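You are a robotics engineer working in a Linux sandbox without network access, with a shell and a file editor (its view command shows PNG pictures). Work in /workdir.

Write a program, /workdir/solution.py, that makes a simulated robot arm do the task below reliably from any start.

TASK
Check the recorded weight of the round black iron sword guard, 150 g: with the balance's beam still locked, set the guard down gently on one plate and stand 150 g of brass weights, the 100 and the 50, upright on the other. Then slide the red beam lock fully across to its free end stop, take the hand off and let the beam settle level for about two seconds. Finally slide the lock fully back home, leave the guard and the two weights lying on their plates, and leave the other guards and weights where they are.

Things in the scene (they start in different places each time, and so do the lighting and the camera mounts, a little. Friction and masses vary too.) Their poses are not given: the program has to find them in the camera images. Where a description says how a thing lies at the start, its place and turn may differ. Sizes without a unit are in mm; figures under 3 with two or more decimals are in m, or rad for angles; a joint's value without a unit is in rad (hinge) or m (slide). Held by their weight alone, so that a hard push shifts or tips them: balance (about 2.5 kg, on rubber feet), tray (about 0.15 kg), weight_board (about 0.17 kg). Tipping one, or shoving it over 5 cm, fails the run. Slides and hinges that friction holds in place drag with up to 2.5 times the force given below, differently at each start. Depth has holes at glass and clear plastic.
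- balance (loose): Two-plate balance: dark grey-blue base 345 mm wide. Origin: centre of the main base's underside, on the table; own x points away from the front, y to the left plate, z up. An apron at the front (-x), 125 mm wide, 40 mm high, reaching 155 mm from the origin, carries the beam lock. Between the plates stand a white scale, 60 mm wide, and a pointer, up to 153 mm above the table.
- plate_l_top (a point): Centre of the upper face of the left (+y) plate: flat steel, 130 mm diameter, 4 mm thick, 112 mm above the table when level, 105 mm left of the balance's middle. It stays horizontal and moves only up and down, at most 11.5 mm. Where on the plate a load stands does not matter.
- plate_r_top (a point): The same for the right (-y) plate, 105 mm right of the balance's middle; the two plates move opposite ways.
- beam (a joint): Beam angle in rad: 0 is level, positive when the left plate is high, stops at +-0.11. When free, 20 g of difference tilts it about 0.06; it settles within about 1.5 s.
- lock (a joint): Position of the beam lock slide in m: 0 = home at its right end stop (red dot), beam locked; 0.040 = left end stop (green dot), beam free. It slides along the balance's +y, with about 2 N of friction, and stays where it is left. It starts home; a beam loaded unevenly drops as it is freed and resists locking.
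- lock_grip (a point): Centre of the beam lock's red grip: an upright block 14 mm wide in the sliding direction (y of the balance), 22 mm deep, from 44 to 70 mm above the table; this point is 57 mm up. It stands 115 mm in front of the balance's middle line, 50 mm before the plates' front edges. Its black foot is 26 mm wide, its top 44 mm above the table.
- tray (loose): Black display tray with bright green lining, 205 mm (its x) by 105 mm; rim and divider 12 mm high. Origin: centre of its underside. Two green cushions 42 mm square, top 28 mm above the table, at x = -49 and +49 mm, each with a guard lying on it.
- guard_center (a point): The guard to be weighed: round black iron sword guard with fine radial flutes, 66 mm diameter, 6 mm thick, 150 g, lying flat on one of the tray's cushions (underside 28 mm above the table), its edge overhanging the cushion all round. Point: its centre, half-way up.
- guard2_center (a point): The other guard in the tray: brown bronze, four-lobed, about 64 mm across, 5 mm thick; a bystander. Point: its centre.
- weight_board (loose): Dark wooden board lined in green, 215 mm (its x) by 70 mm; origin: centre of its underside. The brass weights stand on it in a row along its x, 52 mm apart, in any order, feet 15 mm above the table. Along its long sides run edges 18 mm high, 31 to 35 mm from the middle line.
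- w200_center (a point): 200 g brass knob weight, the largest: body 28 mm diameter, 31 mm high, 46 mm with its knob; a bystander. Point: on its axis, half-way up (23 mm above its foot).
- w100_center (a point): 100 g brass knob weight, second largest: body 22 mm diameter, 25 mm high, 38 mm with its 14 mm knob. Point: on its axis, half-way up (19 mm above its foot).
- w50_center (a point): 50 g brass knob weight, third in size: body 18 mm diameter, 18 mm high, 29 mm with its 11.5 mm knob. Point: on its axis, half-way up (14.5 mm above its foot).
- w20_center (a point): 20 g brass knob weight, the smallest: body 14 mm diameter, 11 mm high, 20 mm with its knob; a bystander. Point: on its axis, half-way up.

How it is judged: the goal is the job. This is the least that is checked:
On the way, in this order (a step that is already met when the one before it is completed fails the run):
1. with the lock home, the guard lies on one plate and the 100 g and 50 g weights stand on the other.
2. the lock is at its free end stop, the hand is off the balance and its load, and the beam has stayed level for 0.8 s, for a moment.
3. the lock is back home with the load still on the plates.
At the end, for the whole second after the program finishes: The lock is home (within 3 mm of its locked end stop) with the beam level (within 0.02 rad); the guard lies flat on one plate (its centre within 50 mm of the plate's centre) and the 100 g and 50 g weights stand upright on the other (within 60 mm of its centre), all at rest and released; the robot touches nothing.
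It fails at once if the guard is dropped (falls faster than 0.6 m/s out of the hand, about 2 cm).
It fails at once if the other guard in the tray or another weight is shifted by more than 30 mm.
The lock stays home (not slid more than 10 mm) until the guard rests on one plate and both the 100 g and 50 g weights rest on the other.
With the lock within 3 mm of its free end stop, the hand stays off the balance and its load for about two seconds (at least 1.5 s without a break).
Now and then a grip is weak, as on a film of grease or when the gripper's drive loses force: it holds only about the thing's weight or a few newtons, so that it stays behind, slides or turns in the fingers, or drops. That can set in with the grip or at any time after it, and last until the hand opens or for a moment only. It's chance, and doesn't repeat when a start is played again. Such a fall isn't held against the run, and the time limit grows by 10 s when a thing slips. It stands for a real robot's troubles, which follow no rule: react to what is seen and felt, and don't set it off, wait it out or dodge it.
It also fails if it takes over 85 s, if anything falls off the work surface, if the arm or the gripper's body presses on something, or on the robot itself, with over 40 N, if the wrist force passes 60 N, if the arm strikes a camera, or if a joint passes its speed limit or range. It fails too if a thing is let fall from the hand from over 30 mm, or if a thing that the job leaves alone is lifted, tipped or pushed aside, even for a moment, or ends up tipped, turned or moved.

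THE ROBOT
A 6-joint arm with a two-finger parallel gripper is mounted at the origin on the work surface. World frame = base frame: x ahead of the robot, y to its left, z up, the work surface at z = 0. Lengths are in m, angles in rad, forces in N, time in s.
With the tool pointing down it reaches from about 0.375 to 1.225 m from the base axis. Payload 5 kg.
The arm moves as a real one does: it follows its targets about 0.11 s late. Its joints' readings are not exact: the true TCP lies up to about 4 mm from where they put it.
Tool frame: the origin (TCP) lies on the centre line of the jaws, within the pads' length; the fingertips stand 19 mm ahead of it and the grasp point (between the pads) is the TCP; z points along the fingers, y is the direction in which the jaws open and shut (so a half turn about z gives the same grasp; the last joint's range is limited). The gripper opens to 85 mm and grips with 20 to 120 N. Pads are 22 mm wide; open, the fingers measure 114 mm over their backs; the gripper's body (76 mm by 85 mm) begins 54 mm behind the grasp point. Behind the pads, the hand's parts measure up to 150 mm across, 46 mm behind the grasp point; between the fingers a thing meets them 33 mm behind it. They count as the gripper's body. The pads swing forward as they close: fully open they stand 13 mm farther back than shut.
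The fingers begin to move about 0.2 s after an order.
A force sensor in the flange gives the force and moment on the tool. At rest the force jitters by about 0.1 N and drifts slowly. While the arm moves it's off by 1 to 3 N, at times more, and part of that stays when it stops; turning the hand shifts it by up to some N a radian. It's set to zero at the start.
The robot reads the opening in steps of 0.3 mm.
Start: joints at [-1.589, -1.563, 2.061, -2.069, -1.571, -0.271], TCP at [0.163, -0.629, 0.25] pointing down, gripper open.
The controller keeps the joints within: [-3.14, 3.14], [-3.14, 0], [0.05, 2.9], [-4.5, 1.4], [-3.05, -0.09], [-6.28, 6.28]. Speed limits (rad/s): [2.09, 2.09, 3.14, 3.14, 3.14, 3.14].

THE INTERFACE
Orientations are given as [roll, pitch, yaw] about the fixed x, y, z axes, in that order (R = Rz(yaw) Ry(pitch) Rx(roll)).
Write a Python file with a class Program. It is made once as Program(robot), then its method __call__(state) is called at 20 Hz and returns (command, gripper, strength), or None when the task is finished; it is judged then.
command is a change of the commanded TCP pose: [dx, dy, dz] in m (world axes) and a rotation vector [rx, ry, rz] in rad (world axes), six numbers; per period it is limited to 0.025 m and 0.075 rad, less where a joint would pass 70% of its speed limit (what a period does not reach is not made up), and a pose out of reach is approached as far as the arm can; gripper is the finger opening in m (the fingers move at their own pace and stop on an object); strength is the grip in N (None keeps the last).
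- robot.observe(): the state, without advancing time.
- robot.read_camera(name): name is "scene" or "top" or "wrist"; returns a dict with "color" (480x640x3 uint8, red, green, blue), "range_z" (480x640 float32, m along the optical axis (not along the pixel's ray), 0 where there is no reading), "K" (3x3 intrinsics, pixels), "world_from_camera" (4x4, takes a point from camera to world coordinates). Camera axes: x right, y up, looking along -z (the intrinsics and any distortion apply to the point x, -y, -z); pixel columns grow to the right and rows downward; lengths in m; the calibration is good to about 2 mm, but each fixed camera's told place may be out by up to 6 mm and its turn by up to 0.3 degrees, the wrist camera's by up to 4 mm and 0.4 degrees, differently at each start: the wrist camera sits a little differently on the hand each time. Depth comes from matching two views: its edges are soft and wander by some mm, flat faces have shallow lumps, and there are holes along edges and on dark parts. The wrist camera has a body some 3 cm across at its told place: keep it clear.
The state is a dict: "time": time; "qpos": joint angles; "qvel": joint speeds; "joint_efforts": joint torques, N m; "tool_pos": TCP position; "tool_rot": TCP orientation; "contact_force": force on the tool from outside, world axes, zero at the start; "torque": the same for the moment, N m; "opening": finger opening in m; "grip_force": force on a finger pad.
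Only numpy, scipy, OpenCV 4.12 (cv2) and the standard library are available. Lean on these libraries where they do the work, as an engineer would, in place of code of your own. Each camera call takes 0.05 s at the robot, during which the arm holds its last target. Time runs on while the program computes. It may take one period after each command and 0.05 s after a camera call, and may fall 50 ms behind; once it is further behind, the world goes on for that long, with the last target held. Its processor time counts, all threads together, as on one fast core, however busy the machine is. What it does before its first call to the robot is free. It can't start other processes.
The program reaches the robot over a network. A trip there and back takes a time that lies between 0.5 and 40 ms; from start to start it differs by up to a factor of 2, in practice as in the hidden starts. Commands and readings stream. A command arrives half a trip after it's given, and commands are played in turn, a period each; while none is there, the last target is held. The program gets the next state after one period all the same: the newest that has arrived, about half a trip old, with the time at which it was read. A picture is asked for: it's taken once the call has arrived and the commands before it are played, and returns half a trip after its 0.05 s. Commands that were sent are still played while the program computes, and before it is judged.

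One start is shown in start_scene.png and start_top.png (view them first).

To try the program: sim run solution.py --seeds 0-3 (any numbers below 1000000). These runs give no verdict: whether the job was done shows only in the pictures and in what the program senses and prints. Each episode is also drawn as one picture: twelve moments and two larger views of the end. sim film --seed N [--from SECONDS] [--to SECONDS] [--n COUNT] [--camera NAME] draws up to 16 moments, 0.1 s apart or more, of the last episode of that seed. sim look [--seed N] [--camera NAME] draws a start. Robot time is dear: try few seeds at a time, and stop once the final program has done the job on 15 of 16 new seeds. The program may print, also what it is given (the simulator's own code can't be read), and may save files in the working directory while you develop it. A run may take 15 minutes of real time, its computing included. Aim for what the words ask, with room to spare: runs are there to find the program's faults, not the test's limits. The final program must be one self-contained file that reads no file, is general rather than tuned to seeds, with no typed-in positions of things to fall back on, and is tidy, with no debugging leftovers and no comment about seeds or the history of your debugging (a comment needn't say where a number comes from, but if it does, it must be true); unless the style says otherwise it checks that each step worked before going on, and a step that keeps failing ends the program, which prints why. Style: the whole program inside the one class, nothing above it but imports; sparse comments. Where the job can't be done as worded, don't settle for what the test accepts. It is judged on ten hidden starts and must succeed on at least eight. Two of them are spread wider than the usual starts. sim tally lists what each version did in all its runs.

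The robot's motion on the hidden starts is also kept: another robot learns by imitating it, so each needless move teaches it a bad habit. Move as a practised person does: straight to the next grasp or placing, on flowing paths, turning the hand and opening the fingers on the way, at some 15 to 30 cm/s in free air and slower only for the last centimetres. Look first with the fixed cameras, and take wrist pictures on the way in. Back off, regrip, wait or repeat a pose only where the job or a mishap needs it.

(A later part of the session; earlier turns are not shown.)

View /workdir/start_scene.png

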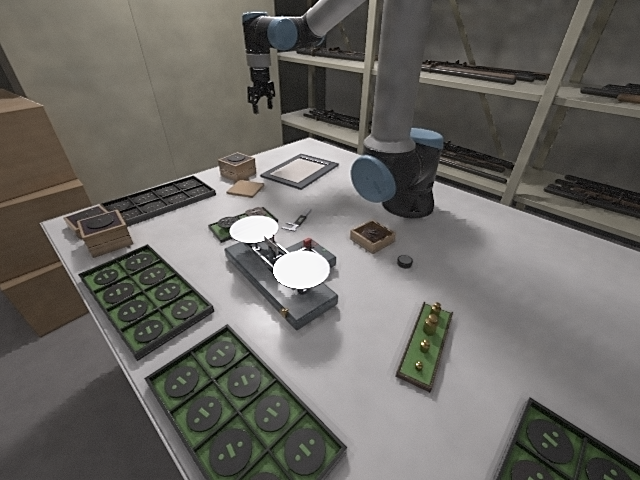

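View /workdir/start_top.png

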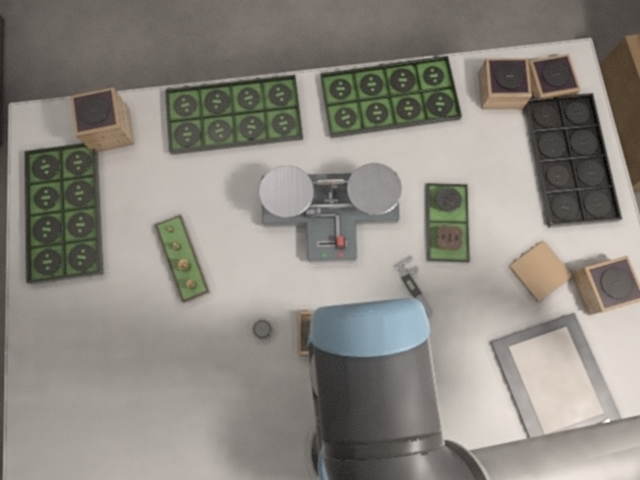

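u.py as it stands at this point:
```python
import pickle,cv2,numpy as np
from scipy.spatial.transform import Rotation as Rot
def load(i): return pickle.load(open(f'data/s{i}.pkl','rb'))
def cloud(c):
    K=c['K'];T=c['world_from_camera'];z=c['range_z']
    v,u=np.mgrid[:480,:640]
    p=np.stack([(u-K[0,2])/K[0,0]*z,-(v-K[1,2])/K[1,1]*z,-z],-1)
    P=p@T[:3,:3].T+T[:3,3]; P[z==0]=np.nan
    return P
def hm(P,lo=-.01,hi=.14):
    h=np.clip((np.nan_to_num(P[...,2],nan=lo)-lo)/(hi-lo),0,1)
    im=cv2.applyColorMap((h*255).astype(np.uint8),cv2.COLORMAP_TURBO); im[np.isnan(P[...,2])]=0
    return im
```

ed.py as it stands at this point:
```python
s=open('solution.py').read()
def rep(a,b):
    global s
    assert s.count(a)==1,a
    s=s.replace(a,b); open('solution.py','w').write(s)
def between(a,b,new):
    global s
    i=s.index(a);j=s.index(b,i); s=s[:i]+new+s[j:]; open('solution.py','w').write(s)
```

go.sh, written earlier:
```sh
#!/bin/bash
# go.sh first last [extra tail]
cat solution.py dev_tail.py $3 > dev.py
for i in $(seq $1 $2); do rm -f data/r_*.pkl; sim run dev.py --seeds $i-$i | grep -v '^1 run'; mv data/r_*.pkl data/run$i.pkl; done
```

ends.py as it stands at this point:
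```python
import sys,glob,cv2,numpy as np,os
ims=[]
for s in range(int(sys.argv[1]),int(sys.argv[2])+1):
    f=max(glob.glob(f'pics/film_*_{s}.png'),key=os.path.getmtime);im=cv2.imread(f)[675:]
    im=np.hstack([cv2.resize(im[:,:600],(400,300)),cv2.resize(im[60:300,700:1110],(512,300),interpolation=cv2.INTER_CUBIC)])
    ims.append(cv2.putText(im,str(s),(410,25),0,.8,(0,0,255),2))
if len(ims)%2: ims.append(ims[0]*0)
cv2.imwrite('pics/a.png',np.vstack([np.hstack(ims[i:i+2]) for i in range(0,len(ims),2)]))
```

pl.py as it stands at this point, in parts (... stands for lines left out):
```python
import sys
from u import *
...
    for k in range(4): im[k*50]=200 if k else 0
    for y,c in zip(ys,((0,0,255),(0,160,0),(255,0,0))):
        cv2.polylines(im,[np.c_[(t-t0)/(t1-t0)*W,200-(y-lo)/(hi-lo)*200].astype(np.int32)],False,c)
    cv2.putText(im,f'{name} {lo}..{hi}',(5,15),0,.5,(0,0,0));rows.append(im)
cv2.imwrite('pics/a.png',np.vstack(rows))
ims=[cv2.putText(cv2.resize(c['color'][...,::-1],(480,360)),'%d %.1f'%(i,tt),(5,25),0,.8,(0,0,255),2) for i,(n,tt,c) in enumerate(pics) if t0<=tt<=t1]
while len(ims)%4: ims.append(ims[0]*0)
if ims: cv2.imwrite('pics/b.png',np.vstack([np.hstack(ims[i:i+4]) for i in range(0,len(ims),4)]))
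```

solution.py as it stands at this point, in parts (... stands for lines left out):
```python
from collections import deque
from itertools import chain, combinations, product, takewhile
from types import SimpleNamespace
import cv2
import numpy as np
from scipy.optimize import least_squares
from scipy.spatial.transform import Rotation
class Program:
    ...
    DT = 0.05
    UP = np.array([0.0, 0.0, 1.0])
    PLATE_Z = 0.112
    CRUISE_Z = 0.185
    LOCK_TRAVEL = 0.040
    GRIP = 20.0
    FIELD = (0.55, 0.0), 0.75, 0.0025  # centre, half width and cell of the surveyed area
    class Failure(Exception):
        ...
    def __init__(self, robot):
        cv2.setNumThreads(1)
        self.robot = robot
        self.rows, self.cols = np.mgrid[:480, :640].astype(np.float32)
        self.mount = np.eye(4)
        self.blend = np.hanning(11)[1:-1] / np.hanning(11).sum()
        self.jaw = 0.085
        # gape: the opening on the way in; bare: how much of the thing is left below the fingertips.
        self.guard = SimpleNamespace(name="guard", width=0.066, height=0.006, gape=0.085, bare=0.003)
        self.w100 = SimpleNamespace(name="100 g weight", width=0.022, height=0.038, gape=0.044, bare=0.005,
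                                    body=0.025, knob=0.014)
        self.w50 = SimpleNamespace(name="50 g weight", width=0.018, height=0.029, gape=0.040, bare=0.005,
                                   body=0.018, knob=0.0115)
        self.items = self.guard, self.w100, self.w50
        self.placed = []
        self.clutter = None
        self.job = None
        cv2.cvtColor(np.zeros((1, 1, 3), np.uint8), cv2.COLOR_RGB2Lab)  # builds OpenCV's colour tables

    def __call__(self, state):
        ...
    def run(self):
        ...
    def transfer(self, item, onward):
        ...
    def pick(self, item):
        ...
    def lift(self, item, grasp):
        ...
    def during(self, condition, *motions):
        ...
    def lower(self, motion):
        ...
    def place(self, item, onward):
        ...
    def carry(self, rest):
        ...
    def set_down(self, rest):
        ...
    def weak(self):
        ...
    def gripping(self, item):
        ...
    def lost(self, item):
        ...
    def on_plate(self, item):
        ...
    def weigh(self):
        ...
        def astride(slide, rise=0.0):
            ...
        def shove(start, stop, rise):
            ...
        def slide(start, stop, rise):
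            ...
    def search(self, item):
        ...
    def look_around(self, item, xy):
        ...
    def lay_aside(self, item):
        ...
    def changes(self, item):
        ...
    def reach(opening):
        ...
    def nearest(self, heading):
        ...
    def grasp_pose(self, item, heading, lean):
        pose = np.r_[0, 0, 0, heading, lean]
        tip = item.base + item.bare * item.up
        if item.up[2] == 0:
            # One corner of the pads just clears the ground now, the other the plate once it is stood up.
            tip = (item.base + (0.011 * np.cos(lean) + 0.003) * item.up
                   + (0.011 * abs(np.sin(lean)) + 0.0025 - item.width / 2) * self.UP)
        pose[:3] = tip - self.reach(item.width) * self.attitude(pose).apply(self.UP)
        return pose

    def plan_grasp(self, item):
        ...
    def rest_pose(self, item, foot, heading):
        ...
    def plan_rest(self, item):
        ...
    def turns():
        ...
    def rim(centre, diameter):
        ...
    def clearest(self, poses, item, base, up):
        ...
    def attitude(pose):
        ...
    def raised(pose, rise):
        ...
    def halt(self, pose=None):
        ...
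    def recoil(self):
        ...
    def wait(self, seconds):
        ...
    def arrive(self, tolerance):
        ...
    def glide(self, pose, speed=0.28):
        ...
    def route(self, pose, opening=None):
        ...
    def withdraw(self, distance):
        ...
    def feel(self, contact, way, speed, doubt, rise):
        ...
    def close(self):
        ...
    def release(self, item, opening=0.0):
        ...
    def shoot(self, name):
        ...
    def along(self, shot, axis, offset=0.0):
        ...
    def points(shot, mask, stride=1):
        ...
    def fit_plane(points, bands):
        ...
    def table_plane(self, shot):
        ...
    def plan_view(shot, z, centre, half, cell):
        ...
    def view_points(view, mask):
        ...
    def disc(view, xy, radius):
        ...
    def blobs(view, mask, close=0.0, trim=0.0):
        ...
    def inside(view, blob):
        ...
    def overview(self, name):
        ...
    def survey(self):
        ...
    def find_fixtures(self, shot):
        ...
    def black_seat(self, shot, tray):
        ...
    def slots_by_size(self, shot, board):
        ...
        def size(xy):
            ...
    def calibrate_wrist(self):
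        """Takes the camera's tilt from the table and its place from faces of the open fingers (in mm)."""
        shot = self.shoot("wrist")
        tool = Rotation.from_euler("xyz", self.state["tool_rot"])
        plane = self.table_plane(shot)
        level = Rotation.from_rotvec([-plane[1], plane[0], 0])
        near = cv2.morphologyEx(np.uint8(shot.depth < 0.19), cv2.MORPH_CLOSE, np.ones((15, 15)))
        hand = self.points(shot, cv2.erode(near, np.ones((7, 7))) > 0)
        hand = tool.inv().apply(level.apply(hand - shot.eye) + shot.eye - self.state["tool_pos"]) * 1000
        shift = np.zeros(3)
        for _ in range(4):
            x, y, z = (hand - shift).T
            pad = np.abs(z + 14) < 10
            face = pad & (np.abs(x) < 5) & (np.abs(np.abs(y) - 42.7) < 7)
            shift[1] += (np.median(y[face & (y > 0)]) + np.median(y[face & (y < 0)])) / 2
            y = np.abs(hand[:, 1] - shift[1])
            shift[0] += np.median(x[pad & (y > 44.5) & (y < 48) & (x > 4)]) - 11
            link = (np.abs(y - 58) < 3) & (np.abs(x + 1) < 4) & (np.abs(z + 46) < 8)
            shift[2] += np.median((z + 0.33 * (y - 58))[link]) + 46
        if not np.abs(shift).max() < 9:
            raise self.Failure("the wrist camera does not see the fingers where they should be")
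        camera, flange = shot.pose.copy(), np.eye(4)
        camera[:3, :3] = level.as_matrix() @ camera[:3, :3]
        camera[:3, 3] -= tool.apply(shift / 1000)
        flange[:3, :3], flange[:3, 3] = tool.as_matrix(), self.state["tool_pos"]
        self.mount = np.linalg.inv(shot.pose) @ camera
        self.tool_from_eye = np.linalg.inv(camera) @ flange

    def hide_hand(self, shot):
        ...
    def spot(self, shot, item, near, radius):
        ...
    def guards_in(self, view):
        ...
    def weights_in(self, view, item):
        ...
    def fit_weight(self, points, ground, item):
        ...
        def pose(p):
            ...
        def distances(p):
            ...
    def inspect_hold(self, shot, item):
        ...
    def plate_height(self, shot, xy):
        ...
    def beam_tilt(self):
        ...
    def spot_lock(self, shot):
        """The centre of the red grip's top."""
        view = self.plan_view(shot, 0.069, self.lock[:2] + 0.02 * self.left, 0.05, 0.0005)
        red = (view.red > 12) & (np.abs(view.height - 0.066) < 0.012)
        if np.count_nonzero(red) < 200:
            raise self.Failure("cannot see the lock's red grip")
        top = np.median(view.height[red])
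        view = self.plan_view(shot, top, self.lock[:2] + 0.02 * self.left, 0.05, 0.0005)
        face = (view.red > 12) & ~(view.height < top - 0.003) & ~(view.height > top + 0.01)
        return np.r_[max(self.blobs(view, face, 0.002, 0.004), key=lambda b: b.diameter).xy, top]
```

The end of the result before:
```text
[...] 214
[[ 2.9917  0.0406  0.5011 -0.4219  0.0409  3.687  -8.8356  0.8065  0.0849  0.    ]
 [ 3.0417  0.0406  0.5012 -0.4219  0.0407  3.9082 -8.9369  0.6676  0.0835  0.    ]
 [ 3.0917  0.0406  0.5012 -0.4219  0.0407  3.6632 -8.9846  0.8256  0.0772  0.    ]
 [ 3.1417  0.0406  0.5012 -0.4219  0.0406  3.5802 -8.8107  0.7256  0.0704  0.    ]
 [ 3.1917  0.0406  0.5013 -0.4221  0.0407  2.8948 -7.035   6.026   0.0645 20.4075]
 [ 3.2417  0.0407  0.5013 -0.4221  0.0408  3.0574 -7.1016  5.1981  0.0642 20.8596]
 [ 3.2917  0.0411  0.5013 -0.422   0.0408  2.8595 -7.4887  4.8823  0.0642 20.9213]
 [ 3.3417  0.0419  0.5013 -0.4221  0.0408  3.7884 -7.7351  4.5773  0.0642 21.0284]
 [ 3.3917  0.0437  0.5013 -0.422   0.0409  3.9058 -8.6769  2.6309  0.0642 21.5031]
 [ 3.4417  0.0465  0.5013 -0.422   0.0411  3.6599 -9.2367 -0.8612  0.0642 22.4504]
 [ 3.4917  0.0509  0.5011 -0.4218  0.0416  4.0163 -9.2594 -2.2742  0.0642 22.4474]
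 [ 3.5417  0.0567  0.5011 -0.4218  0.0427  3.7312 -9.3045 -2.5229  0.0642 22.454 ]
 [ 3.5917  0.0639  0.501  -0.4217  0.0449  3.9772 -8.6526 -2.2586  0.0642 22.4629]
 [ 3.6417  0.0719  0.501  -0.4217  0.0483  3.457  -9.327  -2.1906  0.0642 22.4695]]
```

```bash
cd /workdir; for s in $(seq 200 215); do sim look --seed $s --camera top; done | tail -2; ls pics | grep -v -e ^film -e ^part | head -40; ls pics | grep -E "film_.*_2[01][0-9].png" | tr '\n' ' '
```

```text
picture: /workdir/pics/look_15.png
picture: /workdir/pics/look_16.png
a.png
b.png
look_1.png
look_10.png
look_11.png
look_12.png
look_13.png
look_14.png
look_15.png
look_16.png
look_2.png
look_3.png
look_4.png
look_5.png
look_6.png
look_7.png
look_8.png
look_9.png
scene0.png
scene1.png
top0.png
top1.png
film_53_200.png film_53_201.png film_53_202.png film_53_203.png film_53_204.png film_53_205.png film_53_206.png film_53_207.png film_61_208.png film_61_209.png film_61_210.png film_61_211.png film_61_212.png film_61_213.png film_61_214.png film_61_215.png film_62_203.png film_63_208.png film_64_214.png
```

```bash
cd /workdir; python3 - <<'E'
import cv2,numpy as np
ims=[]
for k,s in enumerate(range(200,216)):
    a=cv2.imread(f'pics/look_{k+1}.png');b=cv2.imread(f'pics/film_{53 if s<208 else 61}_{s}.png')[675:,600:]
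    if not k: print(a.shape,b.shape)
    a=cv2.resize(a,b.shape[1::-1],interpolation=cv2.INTER_AREA)
    ga,gb=[cv2.cvtColor(x,cv2.COLOR_BGR2GRAY).astype(float) for x in (a,b)]
    gb*=np.median(ga/(gb+1))
    im=np.clip(np.dstack([ga,ga,gb])*1.2,0,255).astype(np.uint8)[90:330,90:500]
    ims.append(cv2.putText(cv2.resize(im,(640,375),interpolation=cv2.INTER_CUBIC),str(s),(5,25),0,.8,(0,255,255),2))
ims+=[ims[0]*0]*2
cv2.imwrite('pics/a.png',np.vstack([np.hstack(ims[i:i+3]) for i in range(0,9,3)]))
cv2.imwrite('pics/b.png',np.vstack([np.hstack(ims[i:i+3]) for i in range(9,18,3)]))
E
```

View /workdir/pics/a.png

View /workdir/pics/b.png

```text
(480, 640, 3) (450, 600, 3)
```

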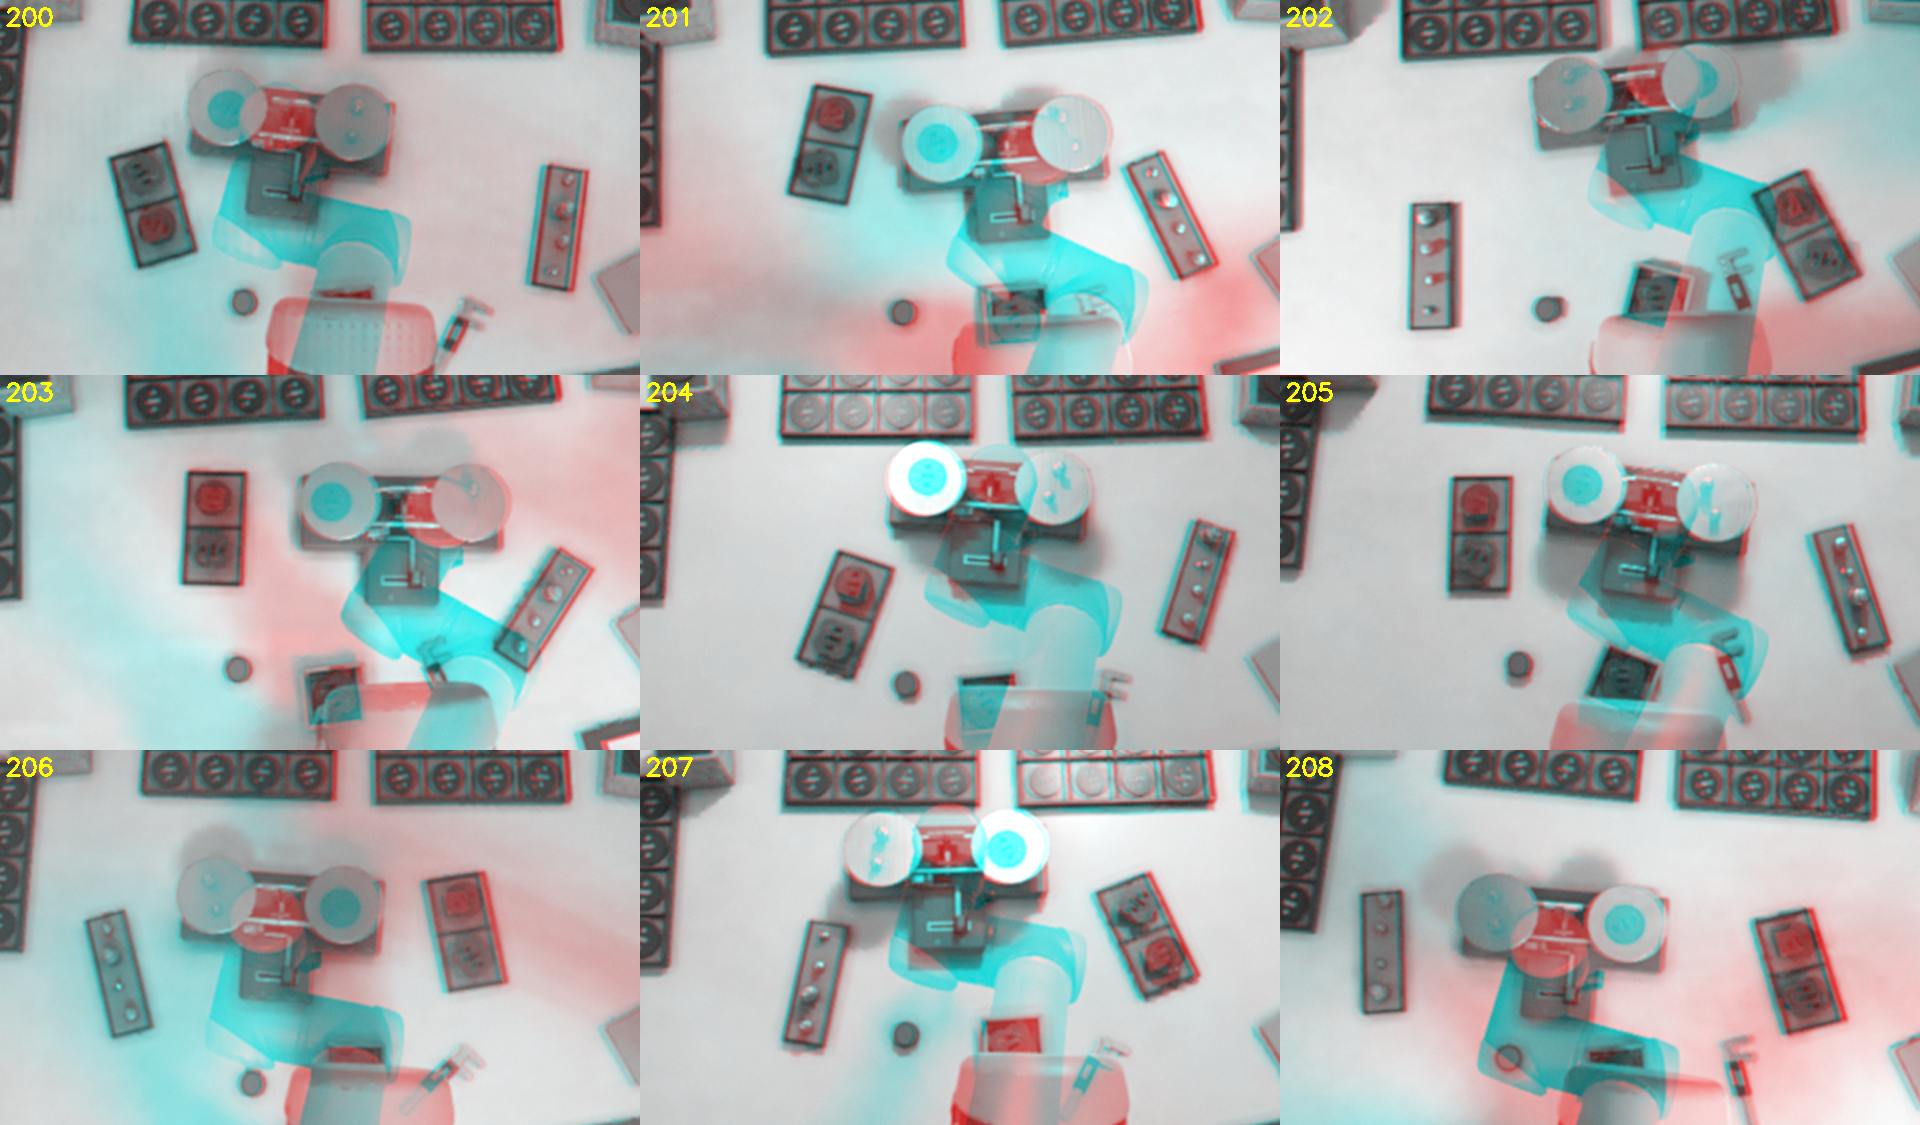

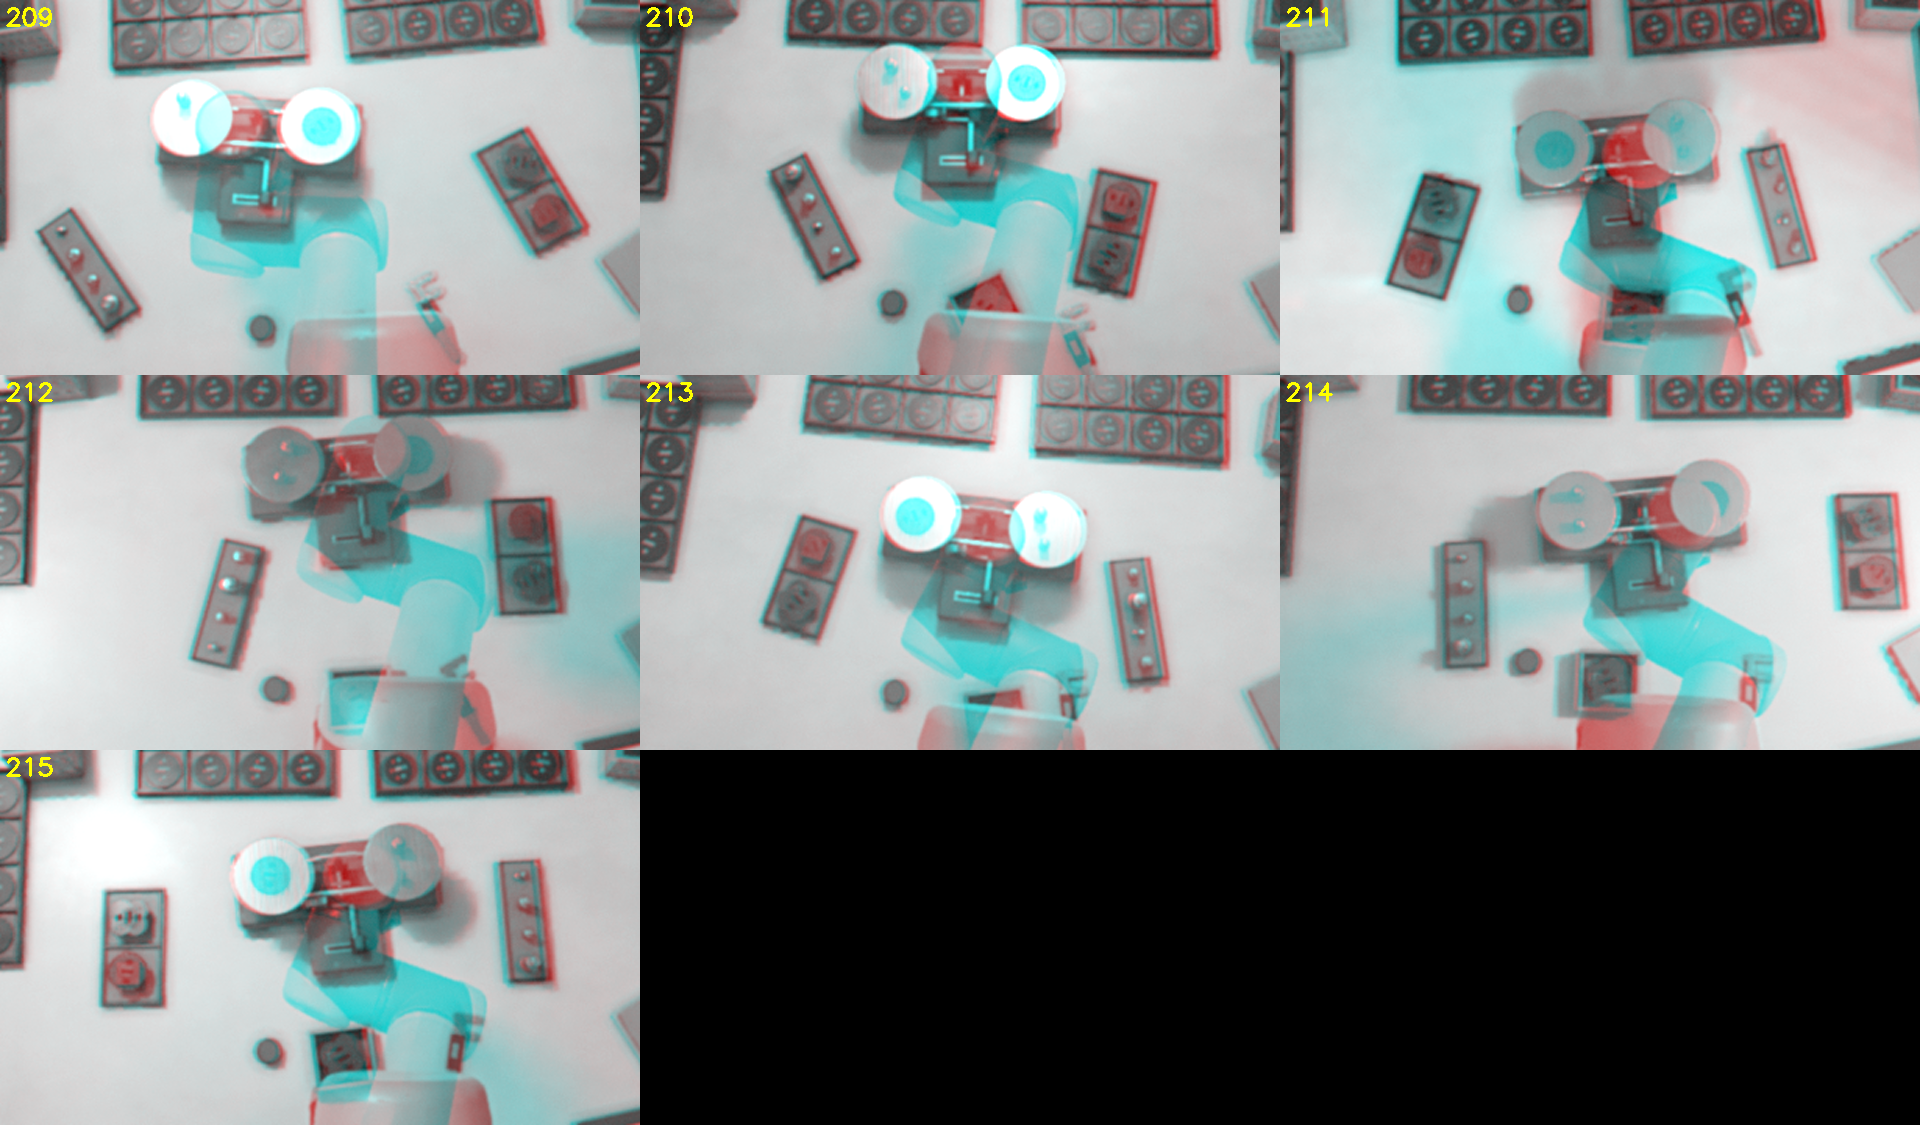

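```bash
cd /workdir; python3 - <<'E'
import cv2,numpy as np
def hp(x):
    g=np.log(cv2.cvtColor(x,cv2.COLOR_BGR2GRAY).astype(np.float32)+10);return cv2.GaussianBlur(g,(0,0),.8)-cv2.GaussianBlur(g,(0,0),4)
crit=(3,100,1e-6);R=[]
for k,s in enumerate(range(200,216)):
    a=cv2.imread(f'pics/look_{k+1}.png');b=cv2.resize(cv2.imread(f'pics/film_{53 if s<208 else 61}_{s}.png')[675:,600:],(640,480),interpolation=cv2.INTER_CUBIC)
    A,B=hp(a),hp(b)
    m=np.zeros((480,640),np.uint8);m[30:135]=1;m[30:300,:110]=1;m[30:400,520:]=1
    _,H=cv2.findTransformECC(A,B,np.eye(2,3,dtype=np.float32),cv2.MOTION_AFFINE,crit,m,1)
    B=cv2.warpAffine(B,H,(640,480),flags=cv2.WARP_INVERSE_MAP|cv2.INTER_CUBIC)
    g=cv2.morphologyEx(np.uint8(cv2.cvtColor(a,cv2.COLOR_BGR2Lab)[...,1]<122),cv2.MORPH_CLOSE,np.ones((5,5)));out=[]
    for c in cv2.findContours(g,0,1)[0]:
        r=cv2.minAreaRect(c);L,W=max(r[1]),min(r[1])
        if 65<L<100 and 18<W<50:
            m=cv2.polylines(np.zeros((480,640),np.uint8),[np.int32(cv2.boxPoints(r))],True,1,7)
            x,y=map(int,r[0]);sl=np.s_[y-60:y+60,x-60:x+60]
            cc,E=cv2.findTransformECC(A[sl].copy(),B[sl].copy(),np.eye(2,3,dtype=np.float32),cv2.MOTION_EUCLIDEAN,crit,m[sl].copy(),1)
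            d=(E@[60,60,1]-60)*2.45
            out.append('%s x%d d(%.1f %.1f)mm %.1fdeg cc%.2f'%('tray ' if W>32 else 'board',x,*d,np.degrees(E[1,0]),cc))
    print(s,*sorted(out),sep='  | ')
E
```

```text
Traceback (most recent call last):
  File "<stdin>", line 9, in <module>
cv2.error: OpenCV(4.12.0) /io/opencv/modules/video/src/ecc.cpp:589: error: (-7:Iterations do not converge) The algorithm stopped before its convergence. The correlation is going to be minimized. Images may be uncorrelated or non-overlapped in function 'findTransformECC'
```

```bash
cd /workdir; python3 - <<'E'
import cv2,numpy as np
from scipy.optimize import least_squares
from scipy.ndimage import map_coordinates as mc
def hp(x):
    g=np.log(cv2.cvtColor(x,cv2.COLOR_BGR2GRAY).astype(np.float32)+10);return (cv2.GaussianBlur(g,(0,0),1)-cv2.GaussianBlur(g,(0,0),4)).astype(float)
for k,s in enumerate(range(200,216)):
    a=cv2.imread(f'pics/look_{k+1}.png');b=cv2.resize(cv2.imread(f'pics/film_{53 if s<208 else 61}_{s}.png')[675:,600:],(640,480),interpolation=cv2.INTER_CUBIC)
    A,B=hp(a),hp(b)
    m=np.zeros((480,640),bool);m[30:135]=1;m[30:300,:110]=1;m[30:400,520:]=1
    v,u=np.nonzero(m&(abs(A)>.05))
    def W(p,u,v):
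        x,y=(u-320)/320,(v-240)/320;r=x*x+y*y
        return v+p[1]+(p[2]+p[3]*r)*y,u+p[0]+(p[2]+p[3]*r)*x
    p=least_squares(lambda p:mc(B,W(p,u,v),order=1)-A[v,u],np.ones(4)*.01,diff_step=1e-2,loss='soft_l1',f_scale=.05).x
    g=cv2.morphologyEx(np.uint8(cv2.cvtColor(a,cv2.COLOR_BGR2Lab)[...,1]<122),cv2.MORPH_CLOSE,np.ones((5,5)));out=[]
    for c in cv2.findContours(g,0,1)[0]:
        r=cv2.minAreaRect(c);L,Wd=max(r[1]),min(r[1])
        if 65<L<100 and 18<Wd<50:
            v,u=np.nonzero(cv2.polylines(np.zeros((480,640),np.uint8),[np.int32(cv2.boxPoints(r))],True,1,6));x,y=r[0]
            q=least_squares(lambda q:mc(B,W(p,u+q[0]-q[2]*(v-y)/57.3,v+q[1]+q[2]*(u-x)/57.3),order=1)-A[v,u],np.ones(3)*.1,diff_step=1e-2,loss='soft_l1',f_scale=.05).x
            out.append('%s x%d (%4.1f %4.1f)mm %4.1fdeg'%('tray ' if Wd>32 else 'board',x,*q[:2]*2.45,q[2]))
    print(s,p.round(1),*sorted(out),sep='  | ')
E
```

```text
200  | [-3.4  0.3 -2.5 -0.1]  | board x479 (-0.2 -0.2)mm -0.0deg  | tray  x200 (-0.6 -0.1)mm  0.4deg
201  | [-3.4  0.3 -2.6 -0. ]  | board x460 (-0.0 -0.0)mm  0.1deg  | tray  x226 ( 0.2 -0.3)mm  0.0deg
202  | [-3.4  0.3 -2.5 -0.1]  | board x199 (-0.0  0.0)mm -0.1deg  | tray  x455 ( 0.3 -0.7)mm  0.2deg
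203  | [-3.4  0.4 -2.4 -0.2]  | board x467 (-0.5 -0.0)mm -0.2deg  | tray  x242 ( 0.5 -0.7)mm  0.5deg
204  | [-3.4  0.2 -2.4 -0.2]  | board x477 (-0.2 -0.1)mm  0.0deg  | tray  x236 ( 0.3 -0.0)mm  0.1deg
205  | [-3.3  0.3 -2.8  0.4]  | board x486 ( 1.8 -1.3)mm -2.1deg  | tray  x233 (-0.8 -0.1)mm -0.3deg
206  | [-3.4  0.3 -2.6  0. ]  | board x176 ( 0.0  0.6)mm -0.0deg  | tray  x415 (-1.0 -0.1)mm -0.4deg
207  | [-3.4  0.3 -2.4 -0.2]  | board x216 (-0.0  0.2)mm -0.1deg  | tray  x366 (-0.1 -0.2)mm -0.1deg  | tray  x442 ( 0.4 -0.4)mm -0.5deg
208  | [-0.  0.  0.  0.]  | board x166 (-5.3  0.8)mm  0.1deg  | tray  x451 (16.0 -6.7)mm  1.4deg
209  | [-3.4  0.3 -2.6 -0. ]  | board x156 ( 0.1 -0.1)mm  0.0deg  | tray  x459 (-0.3  0.2)mm  0.3deg
210  | [-3.4  0.3 -2.5 -0.2]  | board x215 ( 0.2 -0.3)mm -0.1deg  | tray  x421 (-0.9 -0.3)mm -0.6deg
211  | [-3.4  0.4 -2.6 -0.1]  | board x438 (-0.2 -0.3)mm  0.0deg  | tray  x200 ( 0.0  0.0)mm -0.0deg
212  | [-3.4  0.3 -2.5 -0.1]  | board x251 ( 0.1 -0.1)mm -0.0deg  | tray  x455 (-0.4 -0.2)mm -0.1deg
213  | [-3.3  0.3 -2.6  0. ]  | board x436 (-0.3 -0.0)mm -0.0deg  | tray  x211 (-0.2 -0.4)mm -0.0deg
214  | [-3.4  0.3 -2.5 -0.1]  | board x223 ( 0.3  0.0)mm -0.1deg
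215  | [-3.4  0.3 -2.6 -0. ]  | board x455 (-0.2 -0.2)mm  0.2deg  | tray  x187 (-0.3 -0.3)mm  0.3deg
```

```bash
cd /workdir; echo "# 205" > t.py; ./go.sh 205 205 t.py | head -12; sim tally | tail -2; python3 pl.py 205 1.5 13;  python3 - <<'E'
from u import *
np.set_printoptions(suppress=True,linewidth=200,precision=4)
log,pics=pickle.load(open(f'data/run205.pkl','rb'))
for i in np.nonzero((log[1:,14]==0)&(log[:-1,14]>0))[0][:2]: print(log[i-2:i+16][:,[0,3,6,7,8,9,10,11,12,13]])
E
```

View /workdir/pics/b.png

```text
seed 205: ran (30.81 s, 0.05 s of it while the program computed)
  peaks (forces smoothed over 0.04 s; joint_speed as a share of its limit): {'wrist_N': 9.78, 'joint_speed': 0.23}
  printed:
    2.37 spot 2 100 g weight True [ 0.5754 -0.346   0.0122]  d [-9.2  3.2]
    5.41 hold True [0. 0. 0.] [ 0.  0. -1.] 0.021216 22
    6.65 feel gap -2.1 F 0.9
    7.60 spot 4 100 g weight True [ 0.6348 -0.1187  0.1083]  d [-0.4 -0.2]
    9.14 spot 5 50 g weight True [ 0.4281 -0.3837  0.012 ]  d [-7.8 12.5]
    12.29 hold True [0. 0. 0.] [ 0.  0. -1.] 0.016864 20
    13.44 feel gap -0.9 F 2.0
    14.39 spot 7 50 g weight True [ 0.5872 -0.1338  0.108 ]  d [ 0.1 -0.2]
    16.13 spot 8 guard True [0.6119 0.2662 0.0248]  d [-5.7  1.3]
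version 21, dev.py: 1 runs, on seeds 214; peak wrist force 18 N, highest fall 0 mm, largest shift of a thing to be left alone 1 mm
version 22, dev.py: 1 runs, on seeds 205; peak wrist force 10 N, highest fall 0 mm, largest shift of a thing to be left alone 7 mm
[[ 3.1083  0.0393  0.576  -0.3462  0.0527 -1.2969  2.2689  1.1315  0.0441  0.    ]
 [ 3.1583  0.0377  0.5756 -0.3461  0.0487 -1.3196  2.4149  0.2551  0.0441  0.    ]
 [ 3.2083  0.0368  0.5755 -0.346   0.0451 -1.7245  2.0839 -0.4248  0.0441  0.    ]
 [ 3.2583  0.0364  0.5754 -0.346   0.0421 -0.6201  3.3593 -0.412   0.0441  0.    ]
 [ 3.3083  0.0363  0.5753 -0.3459  0.0397 -0.4953  3.1119 -0.4411  0.0441  0.    ]
 [ 3.3583  0.0363  0.5753 -0.3459  0.0381 -0.3243  3.2689  0.0217  0.0441  0.    ]
 [ 3.4083  0.0363  0.5753 -0.3459  0.0371 -0.9606  2.7448  0.7606  0.0441  0.    ]
 [ 3.4583  0.0363  0.5753 -0.3459  0.0366 -0.5887  2.4713  0.3509  0.0441  0.    ]
 [ 3.5083  0.0363  0.5754 -0.3459  0.0364 -0.9166  2.7139  0.4383  0.0435  0.    ]
 [ 3.5583  0.0363  0.5754 -0.346   0.0363 -0.7637  2.7966  0.9063  0.037   0.    ]
 [ 3.6083  0.0363  0.5754 -0.346   0.0363 -0.1929  2.5072  0.6716  0.0294  0.    ]
 [ 3.6583  0.0363  0.5754 -0.346   0.0363 -0.4238 -0.1514  1.9612  0.022   1.1712]
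 [ 3.7083  0.0363  0.5755 -0.3461  0.0364 -0.6593  2.9035  2.3637  0.0212 22.0133]
 [ 3.7583  0.0364  0.5755 -0.3461  0.0364 -0.5899  2.6525  2.1015  0.0212 22.0182]
 [ 3.8083  0.0367  0.5755 -0.3461  0.0364 -0.3603  2.779   2.3886  0.0212 22.0175]
 [ 3.8583  0.0376  0.5755 -0.3461  0.0364 -0.8541  2.5031  2.0059  0.0212 22.0074]
 [ 3.9083  0.0393  0.5755 -0.346   0.0364 -0.6494  2.2529  0.6599  0.0212 21.8677]
 [ 3.9583  0.0422  0.5754 -0.346   0.0366 -0.7621  2.5918 -0.69    0.0212 21.8061]]
[[ 9.8417  0.0393  0.4286 -0.3845  0.0527 -1.0149  2.2338  0.4148  0.04    0.    ]
 [ 9.8917  0.0377  0.4283 -0.384   0.0487 -1.3597  2.5987  0.3537  0.04    0.    ]
 [ 9.9417  0.0367  0.4282 -0.3837  0.0452 -0.3579  2.2775 -0.7735  0.04    0.    ]
 [ 9.9917  0.0364  0.4281 -0.3836  0.0421 -0.1199  3.533   0.2405  0.04    0.    ]
 [10.0417  0.0363  0.428  -0.3836  0.0397 -0.6372  3.1709  0.3239  0.04    0.    ]
 [10.0917  0.0363  0.428  -0.3836  0.0381 -1.0802  3.0282 -0.3598  0.04    0.    ]
 [10.1417  0.0363  0.428  -0.3836  0.0371 -0.9852  3.1179 -0.0506  0.04    0.    ]
 [10.1917  0.0363  0.428  -0.3836  0.0366 -0.6835  2.5672  0.535   0.04    0.    ]
 [10.2417  0.0363  0.4281 -0.3836  0.0364 -0.808   2.6082  0.6525  0.0394  0.    ]
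 [10.2917  0.0363  0.4281 -0.3836  0.0363 -0.4281  2.8318  0.3841  0.0329  0.    ]
 [10.3417  0.0363  0.4281 -0.3836  0.0363 -2.7577  5.1607  7.9545  0.0256  3.9222]
 [10.3917  0.0363  0.4282 -0.3838  0.0365 -2.8549  8.0754 10.2016  0.018   5.7231]
 [10.4417  0.0363  0.4283 -0.384   0.0366 -2.3593  4.7795  8.8148  0.0169 24.6688]
 [10.4917  0.0364  0.4283 -0.3839  0.0366 -2.0213  4.5376  8.6842  0.0169 24.7257]
 [10.5417  0.0367  0.4283 -0.3839  0.0366 -2.2475  4.0516  8.6876  0.0169 24.6981]
 [10.5917  0.0376  0.4283 -0.3839  0.0366 -2.2444  4.5077  8.5213  0.0169 24.6106]
 [10.6417  0.0393  0.4283 -0.3839  0.0367 -1.6256  4.0543  7.1356  0.0169 23.9405]
 [10.6917  0.0422  0.4282 -0.3839  0.0368 -0.3643  2.2816  1.7058  0.0169 21.4209]]
```

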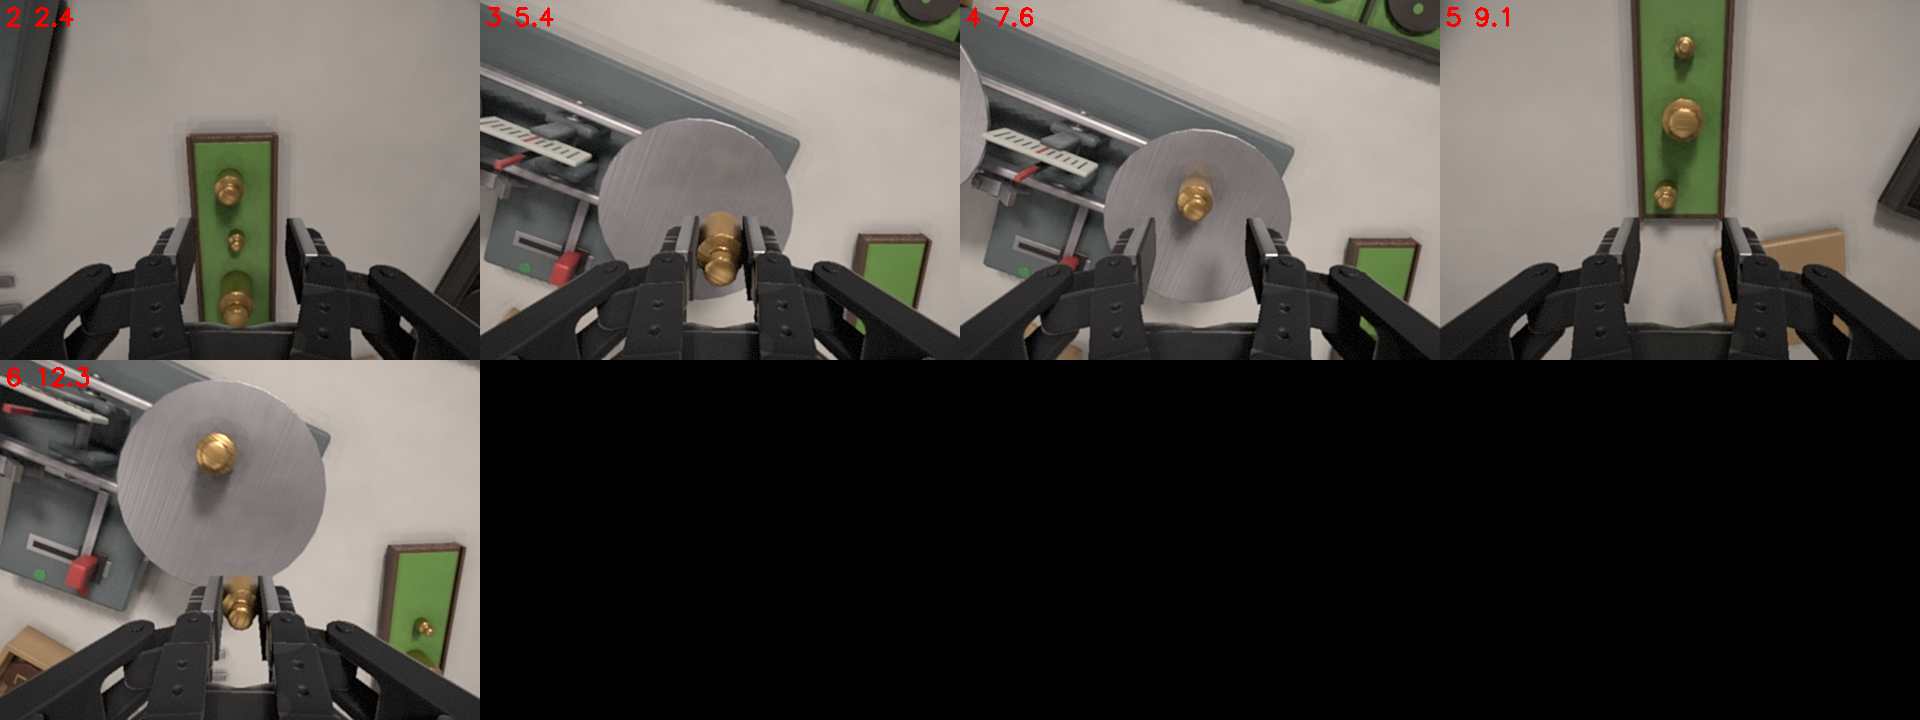

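```bash
cd /workdir; cat > v4.py <<'E'
from u import *
from solution import Program
log,pics=pickle.load(open('data/run205.pkl','rb'))
class Rb:
    def __init__(s): s.k=0
    def read_camera(s,n): s.k+=1;return pics[s.k-1][2]
st=load(0)['st'];p=Program(Rb());p(st)
ims=[]
for k,it,c in ((5,p.w50,np.array([.4281,-.3837])),(6,p.w50,np.array([.5872,-.1338]))):
    p.robot.k=k;sh=p.shoot('wrist');P=p.points(sh,np.ones((480,640),bool));h=it.heading
    R=np.array([[np.cos(h),np.sin(h)],[-np.sin(h),np.cos(h)]]);q=np.c_[(P[:,:2]-c)@R.T,P[:,2]]*1000
    if k==6: break
    im=np.zeros((700,700,3),np.uint8);m=(abs(q[:,:2])<50).all(1)&(q[:,2]<50);a=q[m]
    col=cv2.applyColorMap(np.clip((a[:,2]-5)*12,0,255).astype(np.uint8)[:,None],cv2.COLORMAP_TURBO)[:,0]
    for b,cc in zip(a,col): cv2.circle(im,(int(350-b[1]*7),int(350-b[0]*7)),2,cc.tolist(),-1)
    im[::70,::4]=255;im[::4,::70]=255;ims.append(im)
    im=np.zeros((700,700,3),np.uint8)
    for mm,cc,ax in ((abs(a[:,0])<4,(0,255,0),1),(abs(a[:,1])<4,(0,128,255),0)):
        for b in a[mm]: cv2.circle(im,(int(350-b[ax]*7),int(630-b[2]*14)),1,cc)
    im[::70,::4]=255;im[::4,::70]=255;ims.append(im)
cv2.imwrite('pics/a.png',np.hstack(ims))
E
python3 v4.py; sim film --seed 205 --from 9.9 --to 10.9 --n 6 --camera wrist
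```

View /workdir/pics/a.png

View /workdir/pics/part_3_205.png

```text
picture: /workdir/pics/part_3_205.png
```

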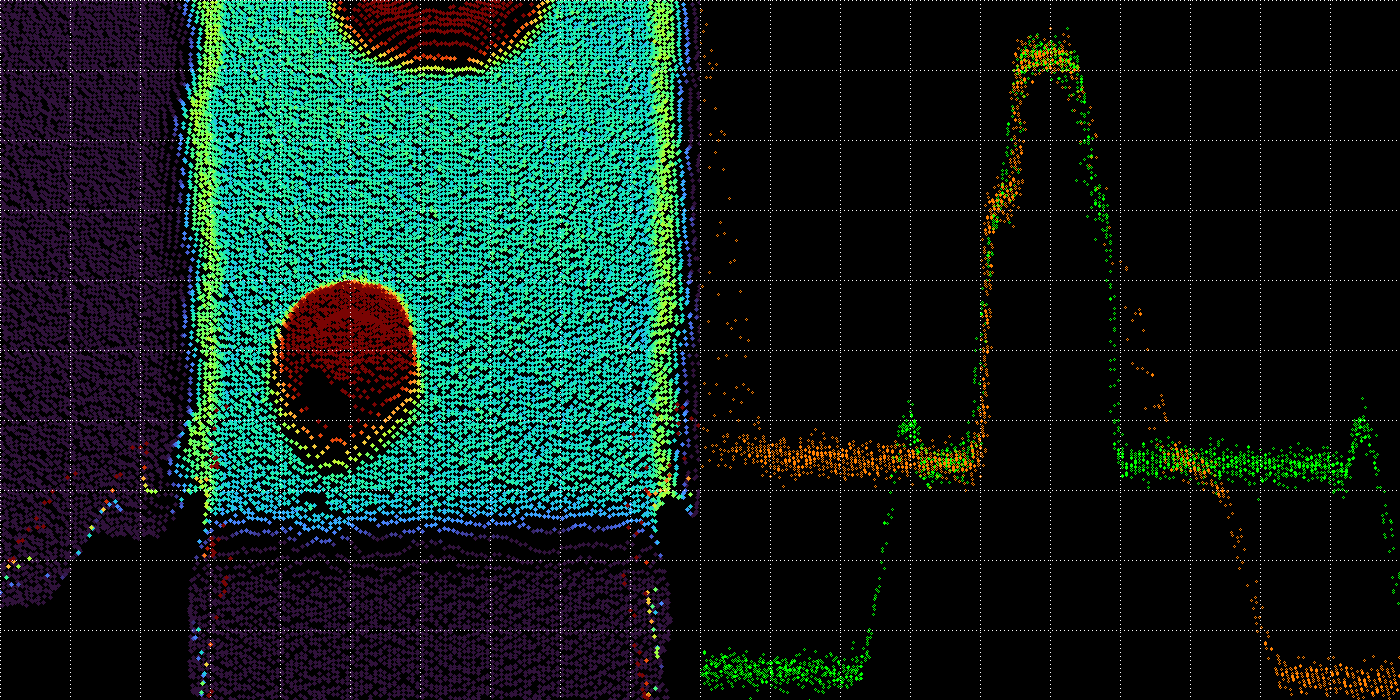

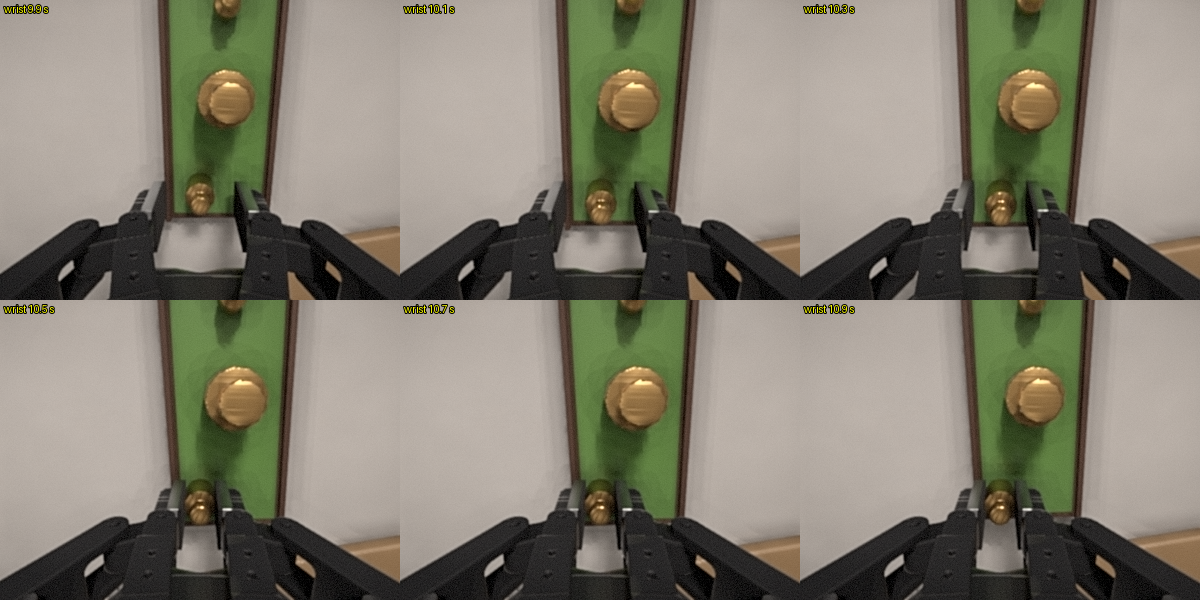

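```bash
cd /workdir; python3 - <<'E'
from ed import *
rep("np.abs(z + 14) < 10","np.abs(z + 16) < 10")
rep("np.abs(z + 46) < 8","np.abs(z + 48) < 8")
rep("[link]) + 46","[link]) + 48")
rep("bare=0.003)","bare=0.0013)")
rep("gape=0.044, bare=0.005","gape=0.044, bare=0.007")
rep("gape=0.040, bare=0.005","gape=0.040, bare=0.007")
rep("self.plan_view(shot, 0.069,","self.plan_view(shot, 0.07,")
rep("view.height - 0.066)","view.height - 0.068)")
rep("abs(np.sin(lean)) + 0.0025 ","abs(np.sin(lean)) + 0.002 ")
E
echo "# 205" > t.py; ./go.sh 205 205 t.py | head -17; sim tally | tail -2|head -1
sed "s/__PLAN__/{'guard':.085,'100 g weight':.045}/" inj.py > inj1.py; ./go.sh 1 1 inj1.py; sim tally | tail -2|head -1
```

```text
seed 205: ran (30.76 s)
  peaks (forces smoothed over 0.04 s; joint_speed as a share of its limit): {'wrist_N': 8.16, 'joint_speed': 0.23}
  printed:
    2.37 spot 2 100 g weight True [ 0.5755 -0.346   0.0142]  d [-9.1  3.2]
    5.31 hold True [0. 0. 0.] [ 0.  0. -1.] 0.020944 21
    6.55 feel gap -2.4 F 1.3
    7.50 spot 4 100 g weight True [ 0.6345 -0.1189  0.1103]  d [-0.7 -0.4]
    9.04 spot 5 50 g weight True [ 0.4285 -0.3837  0.014 ]  d [-7.4 12.5]
    12.19 hold True [0. 0. 0.] [ 0.  0. -1.] 0.016592 20
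    13.34 feel gap -0.9 F 1.5
    14.29 spot 7 50 g weight True [ 0.5859 -0.134   0.1099]  d [-0.8 -0.4]
    16.03 spot 8 guard True [0.6129 0.2666 0.0268]  d [-4.7  1.7]
    18.88 hold True [-0.  -0.  -0.1] [-0.  0. -1.] 0.064192 22
    19.92 feel gap -0.4 F 0.7
    20.92 spot 10 guard True [0.6295 0.0809 0.111 ]  d [-0.9 -0.4]
    21.82 lock -2.0 [ 1.  -2.1 -1.3]
    24.12 feel gap -0.9 F 5.3
version 23, dev.py: 1 runs, on seeds 205; peak wrist force 8 N, highest fall 0 mm, largest shift of a thing to be left alone 0 mm
seed 1: ran (60.51 s, 0.44 s of it while the program computed)
  peaks (forces smoothed over 0.04 s; joint_speed as a share of its limit): {'wrist_N': 9.66, 'joint_speed': 0.42}
  printed:
    2.77 spot 2 guard True [ 0.6434 -0.2513  0.027 ]  d [ 5.1 -8.6]
    4.96 INJECT [ 0.6271 -0.2135  0.1292]
    The guard is not in the hand or on its plate; looking for it.
    6.26 spot 3 guard True [ 0.5932 -0.1391 -0.0011]  d [ 32.1 -78. ]
    7.40 spot 4 guard True [ 0.5938 -0.1381 -0.0012]  d [0.5 1. ]
    7.40 clearest guard 15 [ 0.5938 -0.1381  0.0126 -1.2607  0.    ]
    9.54 spot 5 guard True [ 0.5926 -0.1388 -0.0011]  d [-1.3 -0.8]
    12.29 hold True [ 0. -0.  0.] [ 0.  0. -1.] 0.064192 22
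    13.49 feel gap -2.1 F 1.0
    14.49 spot 7 guard True [ 0.5491 -0.035   0.1096]  d [-0.7 -0.1]
    16.78 spot 8 100 g weight True [0.444  0.4141 0.014 ]  d [ 0.8 -4.8]
    18.82 INJECT [0.4463 0.4046 0.0902]
    The 100 g weight is not in the hand or on its plate; looking for it.
    19.93 spot 9 100 g weight True [0.4594 0.3158 0.0103] [-0.3675 -0.93    0.    ] d [-20.1  54. ]
    21.04 spot 10 100 g weight True [0.4581 0.3157 0.0102] [-0.2755 -0.9613  0.    ] d [-1.4 -0.1]
    21.04 clearest 100 g weight 6 [ 0.4542  0.3023  0.0203  1.2916 -0.    ]
    The 100 g weight is not in the hand or on its plate; looking for it.
    30.49 spot 12 100 g weight True [0.5112 0.346  0.0103] [-0.0606  0.9982  0.    ] d [ -1.9 -14.7]
    30.97 spot 13 100 g weight True [0.5108 0.346  0.0103] [-0.0189  0.9998  0.    ] d [ -2.2 -14.7]
    34.74 clearest 100 g weight 13 [ 0.5135  0.1437  0.1363 -2.7736  0.7854]
    38.79 hold True [0. 0. 0.] [-0.71 -0.   -0.71] 0.020944 22
    39.88 feel gap -0.9 F -5.3
    41.58 spot 15 100 g weight True [0.5229 0.1483 0.1121]  d [-2.1  0.1]
    45.38 spot 16 50 g weight True [0.4041 0.3836 0.0142]  d [ 5.5 -8.6]
    48.33 hold True [0. 0. 0.] [-0.  0. -1.] 0.016592 20
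    49.62 feel gap -2.7 F 1.4
    50.58 spot 18 50 g weight True [0.5257 0.1983 0.1123]  d [-0.4  0. ]
    51.57 lock -6.8 [ 5.6 -6.1 -1.2]
    53.76 feel gap -0.2 F -0.6
    54.66 lock 40.4 [-5.6 40.   0.3]
    58.25 feel gap 0.1 F 18.2
    59.10 lock 0.1 [-0.4  0.   0.4]
    The guard balances 150 g (beam within 0.004 rad of level); the lock is home.
seed 1 drawn, picture: /workdir/pics/film_67_1.png
version 24, dev.py: 1 runs, on seeds 1; peak wrist force 10 N, highest fall 92 mm, largest shift of a thing to be left alone 0 mm
```

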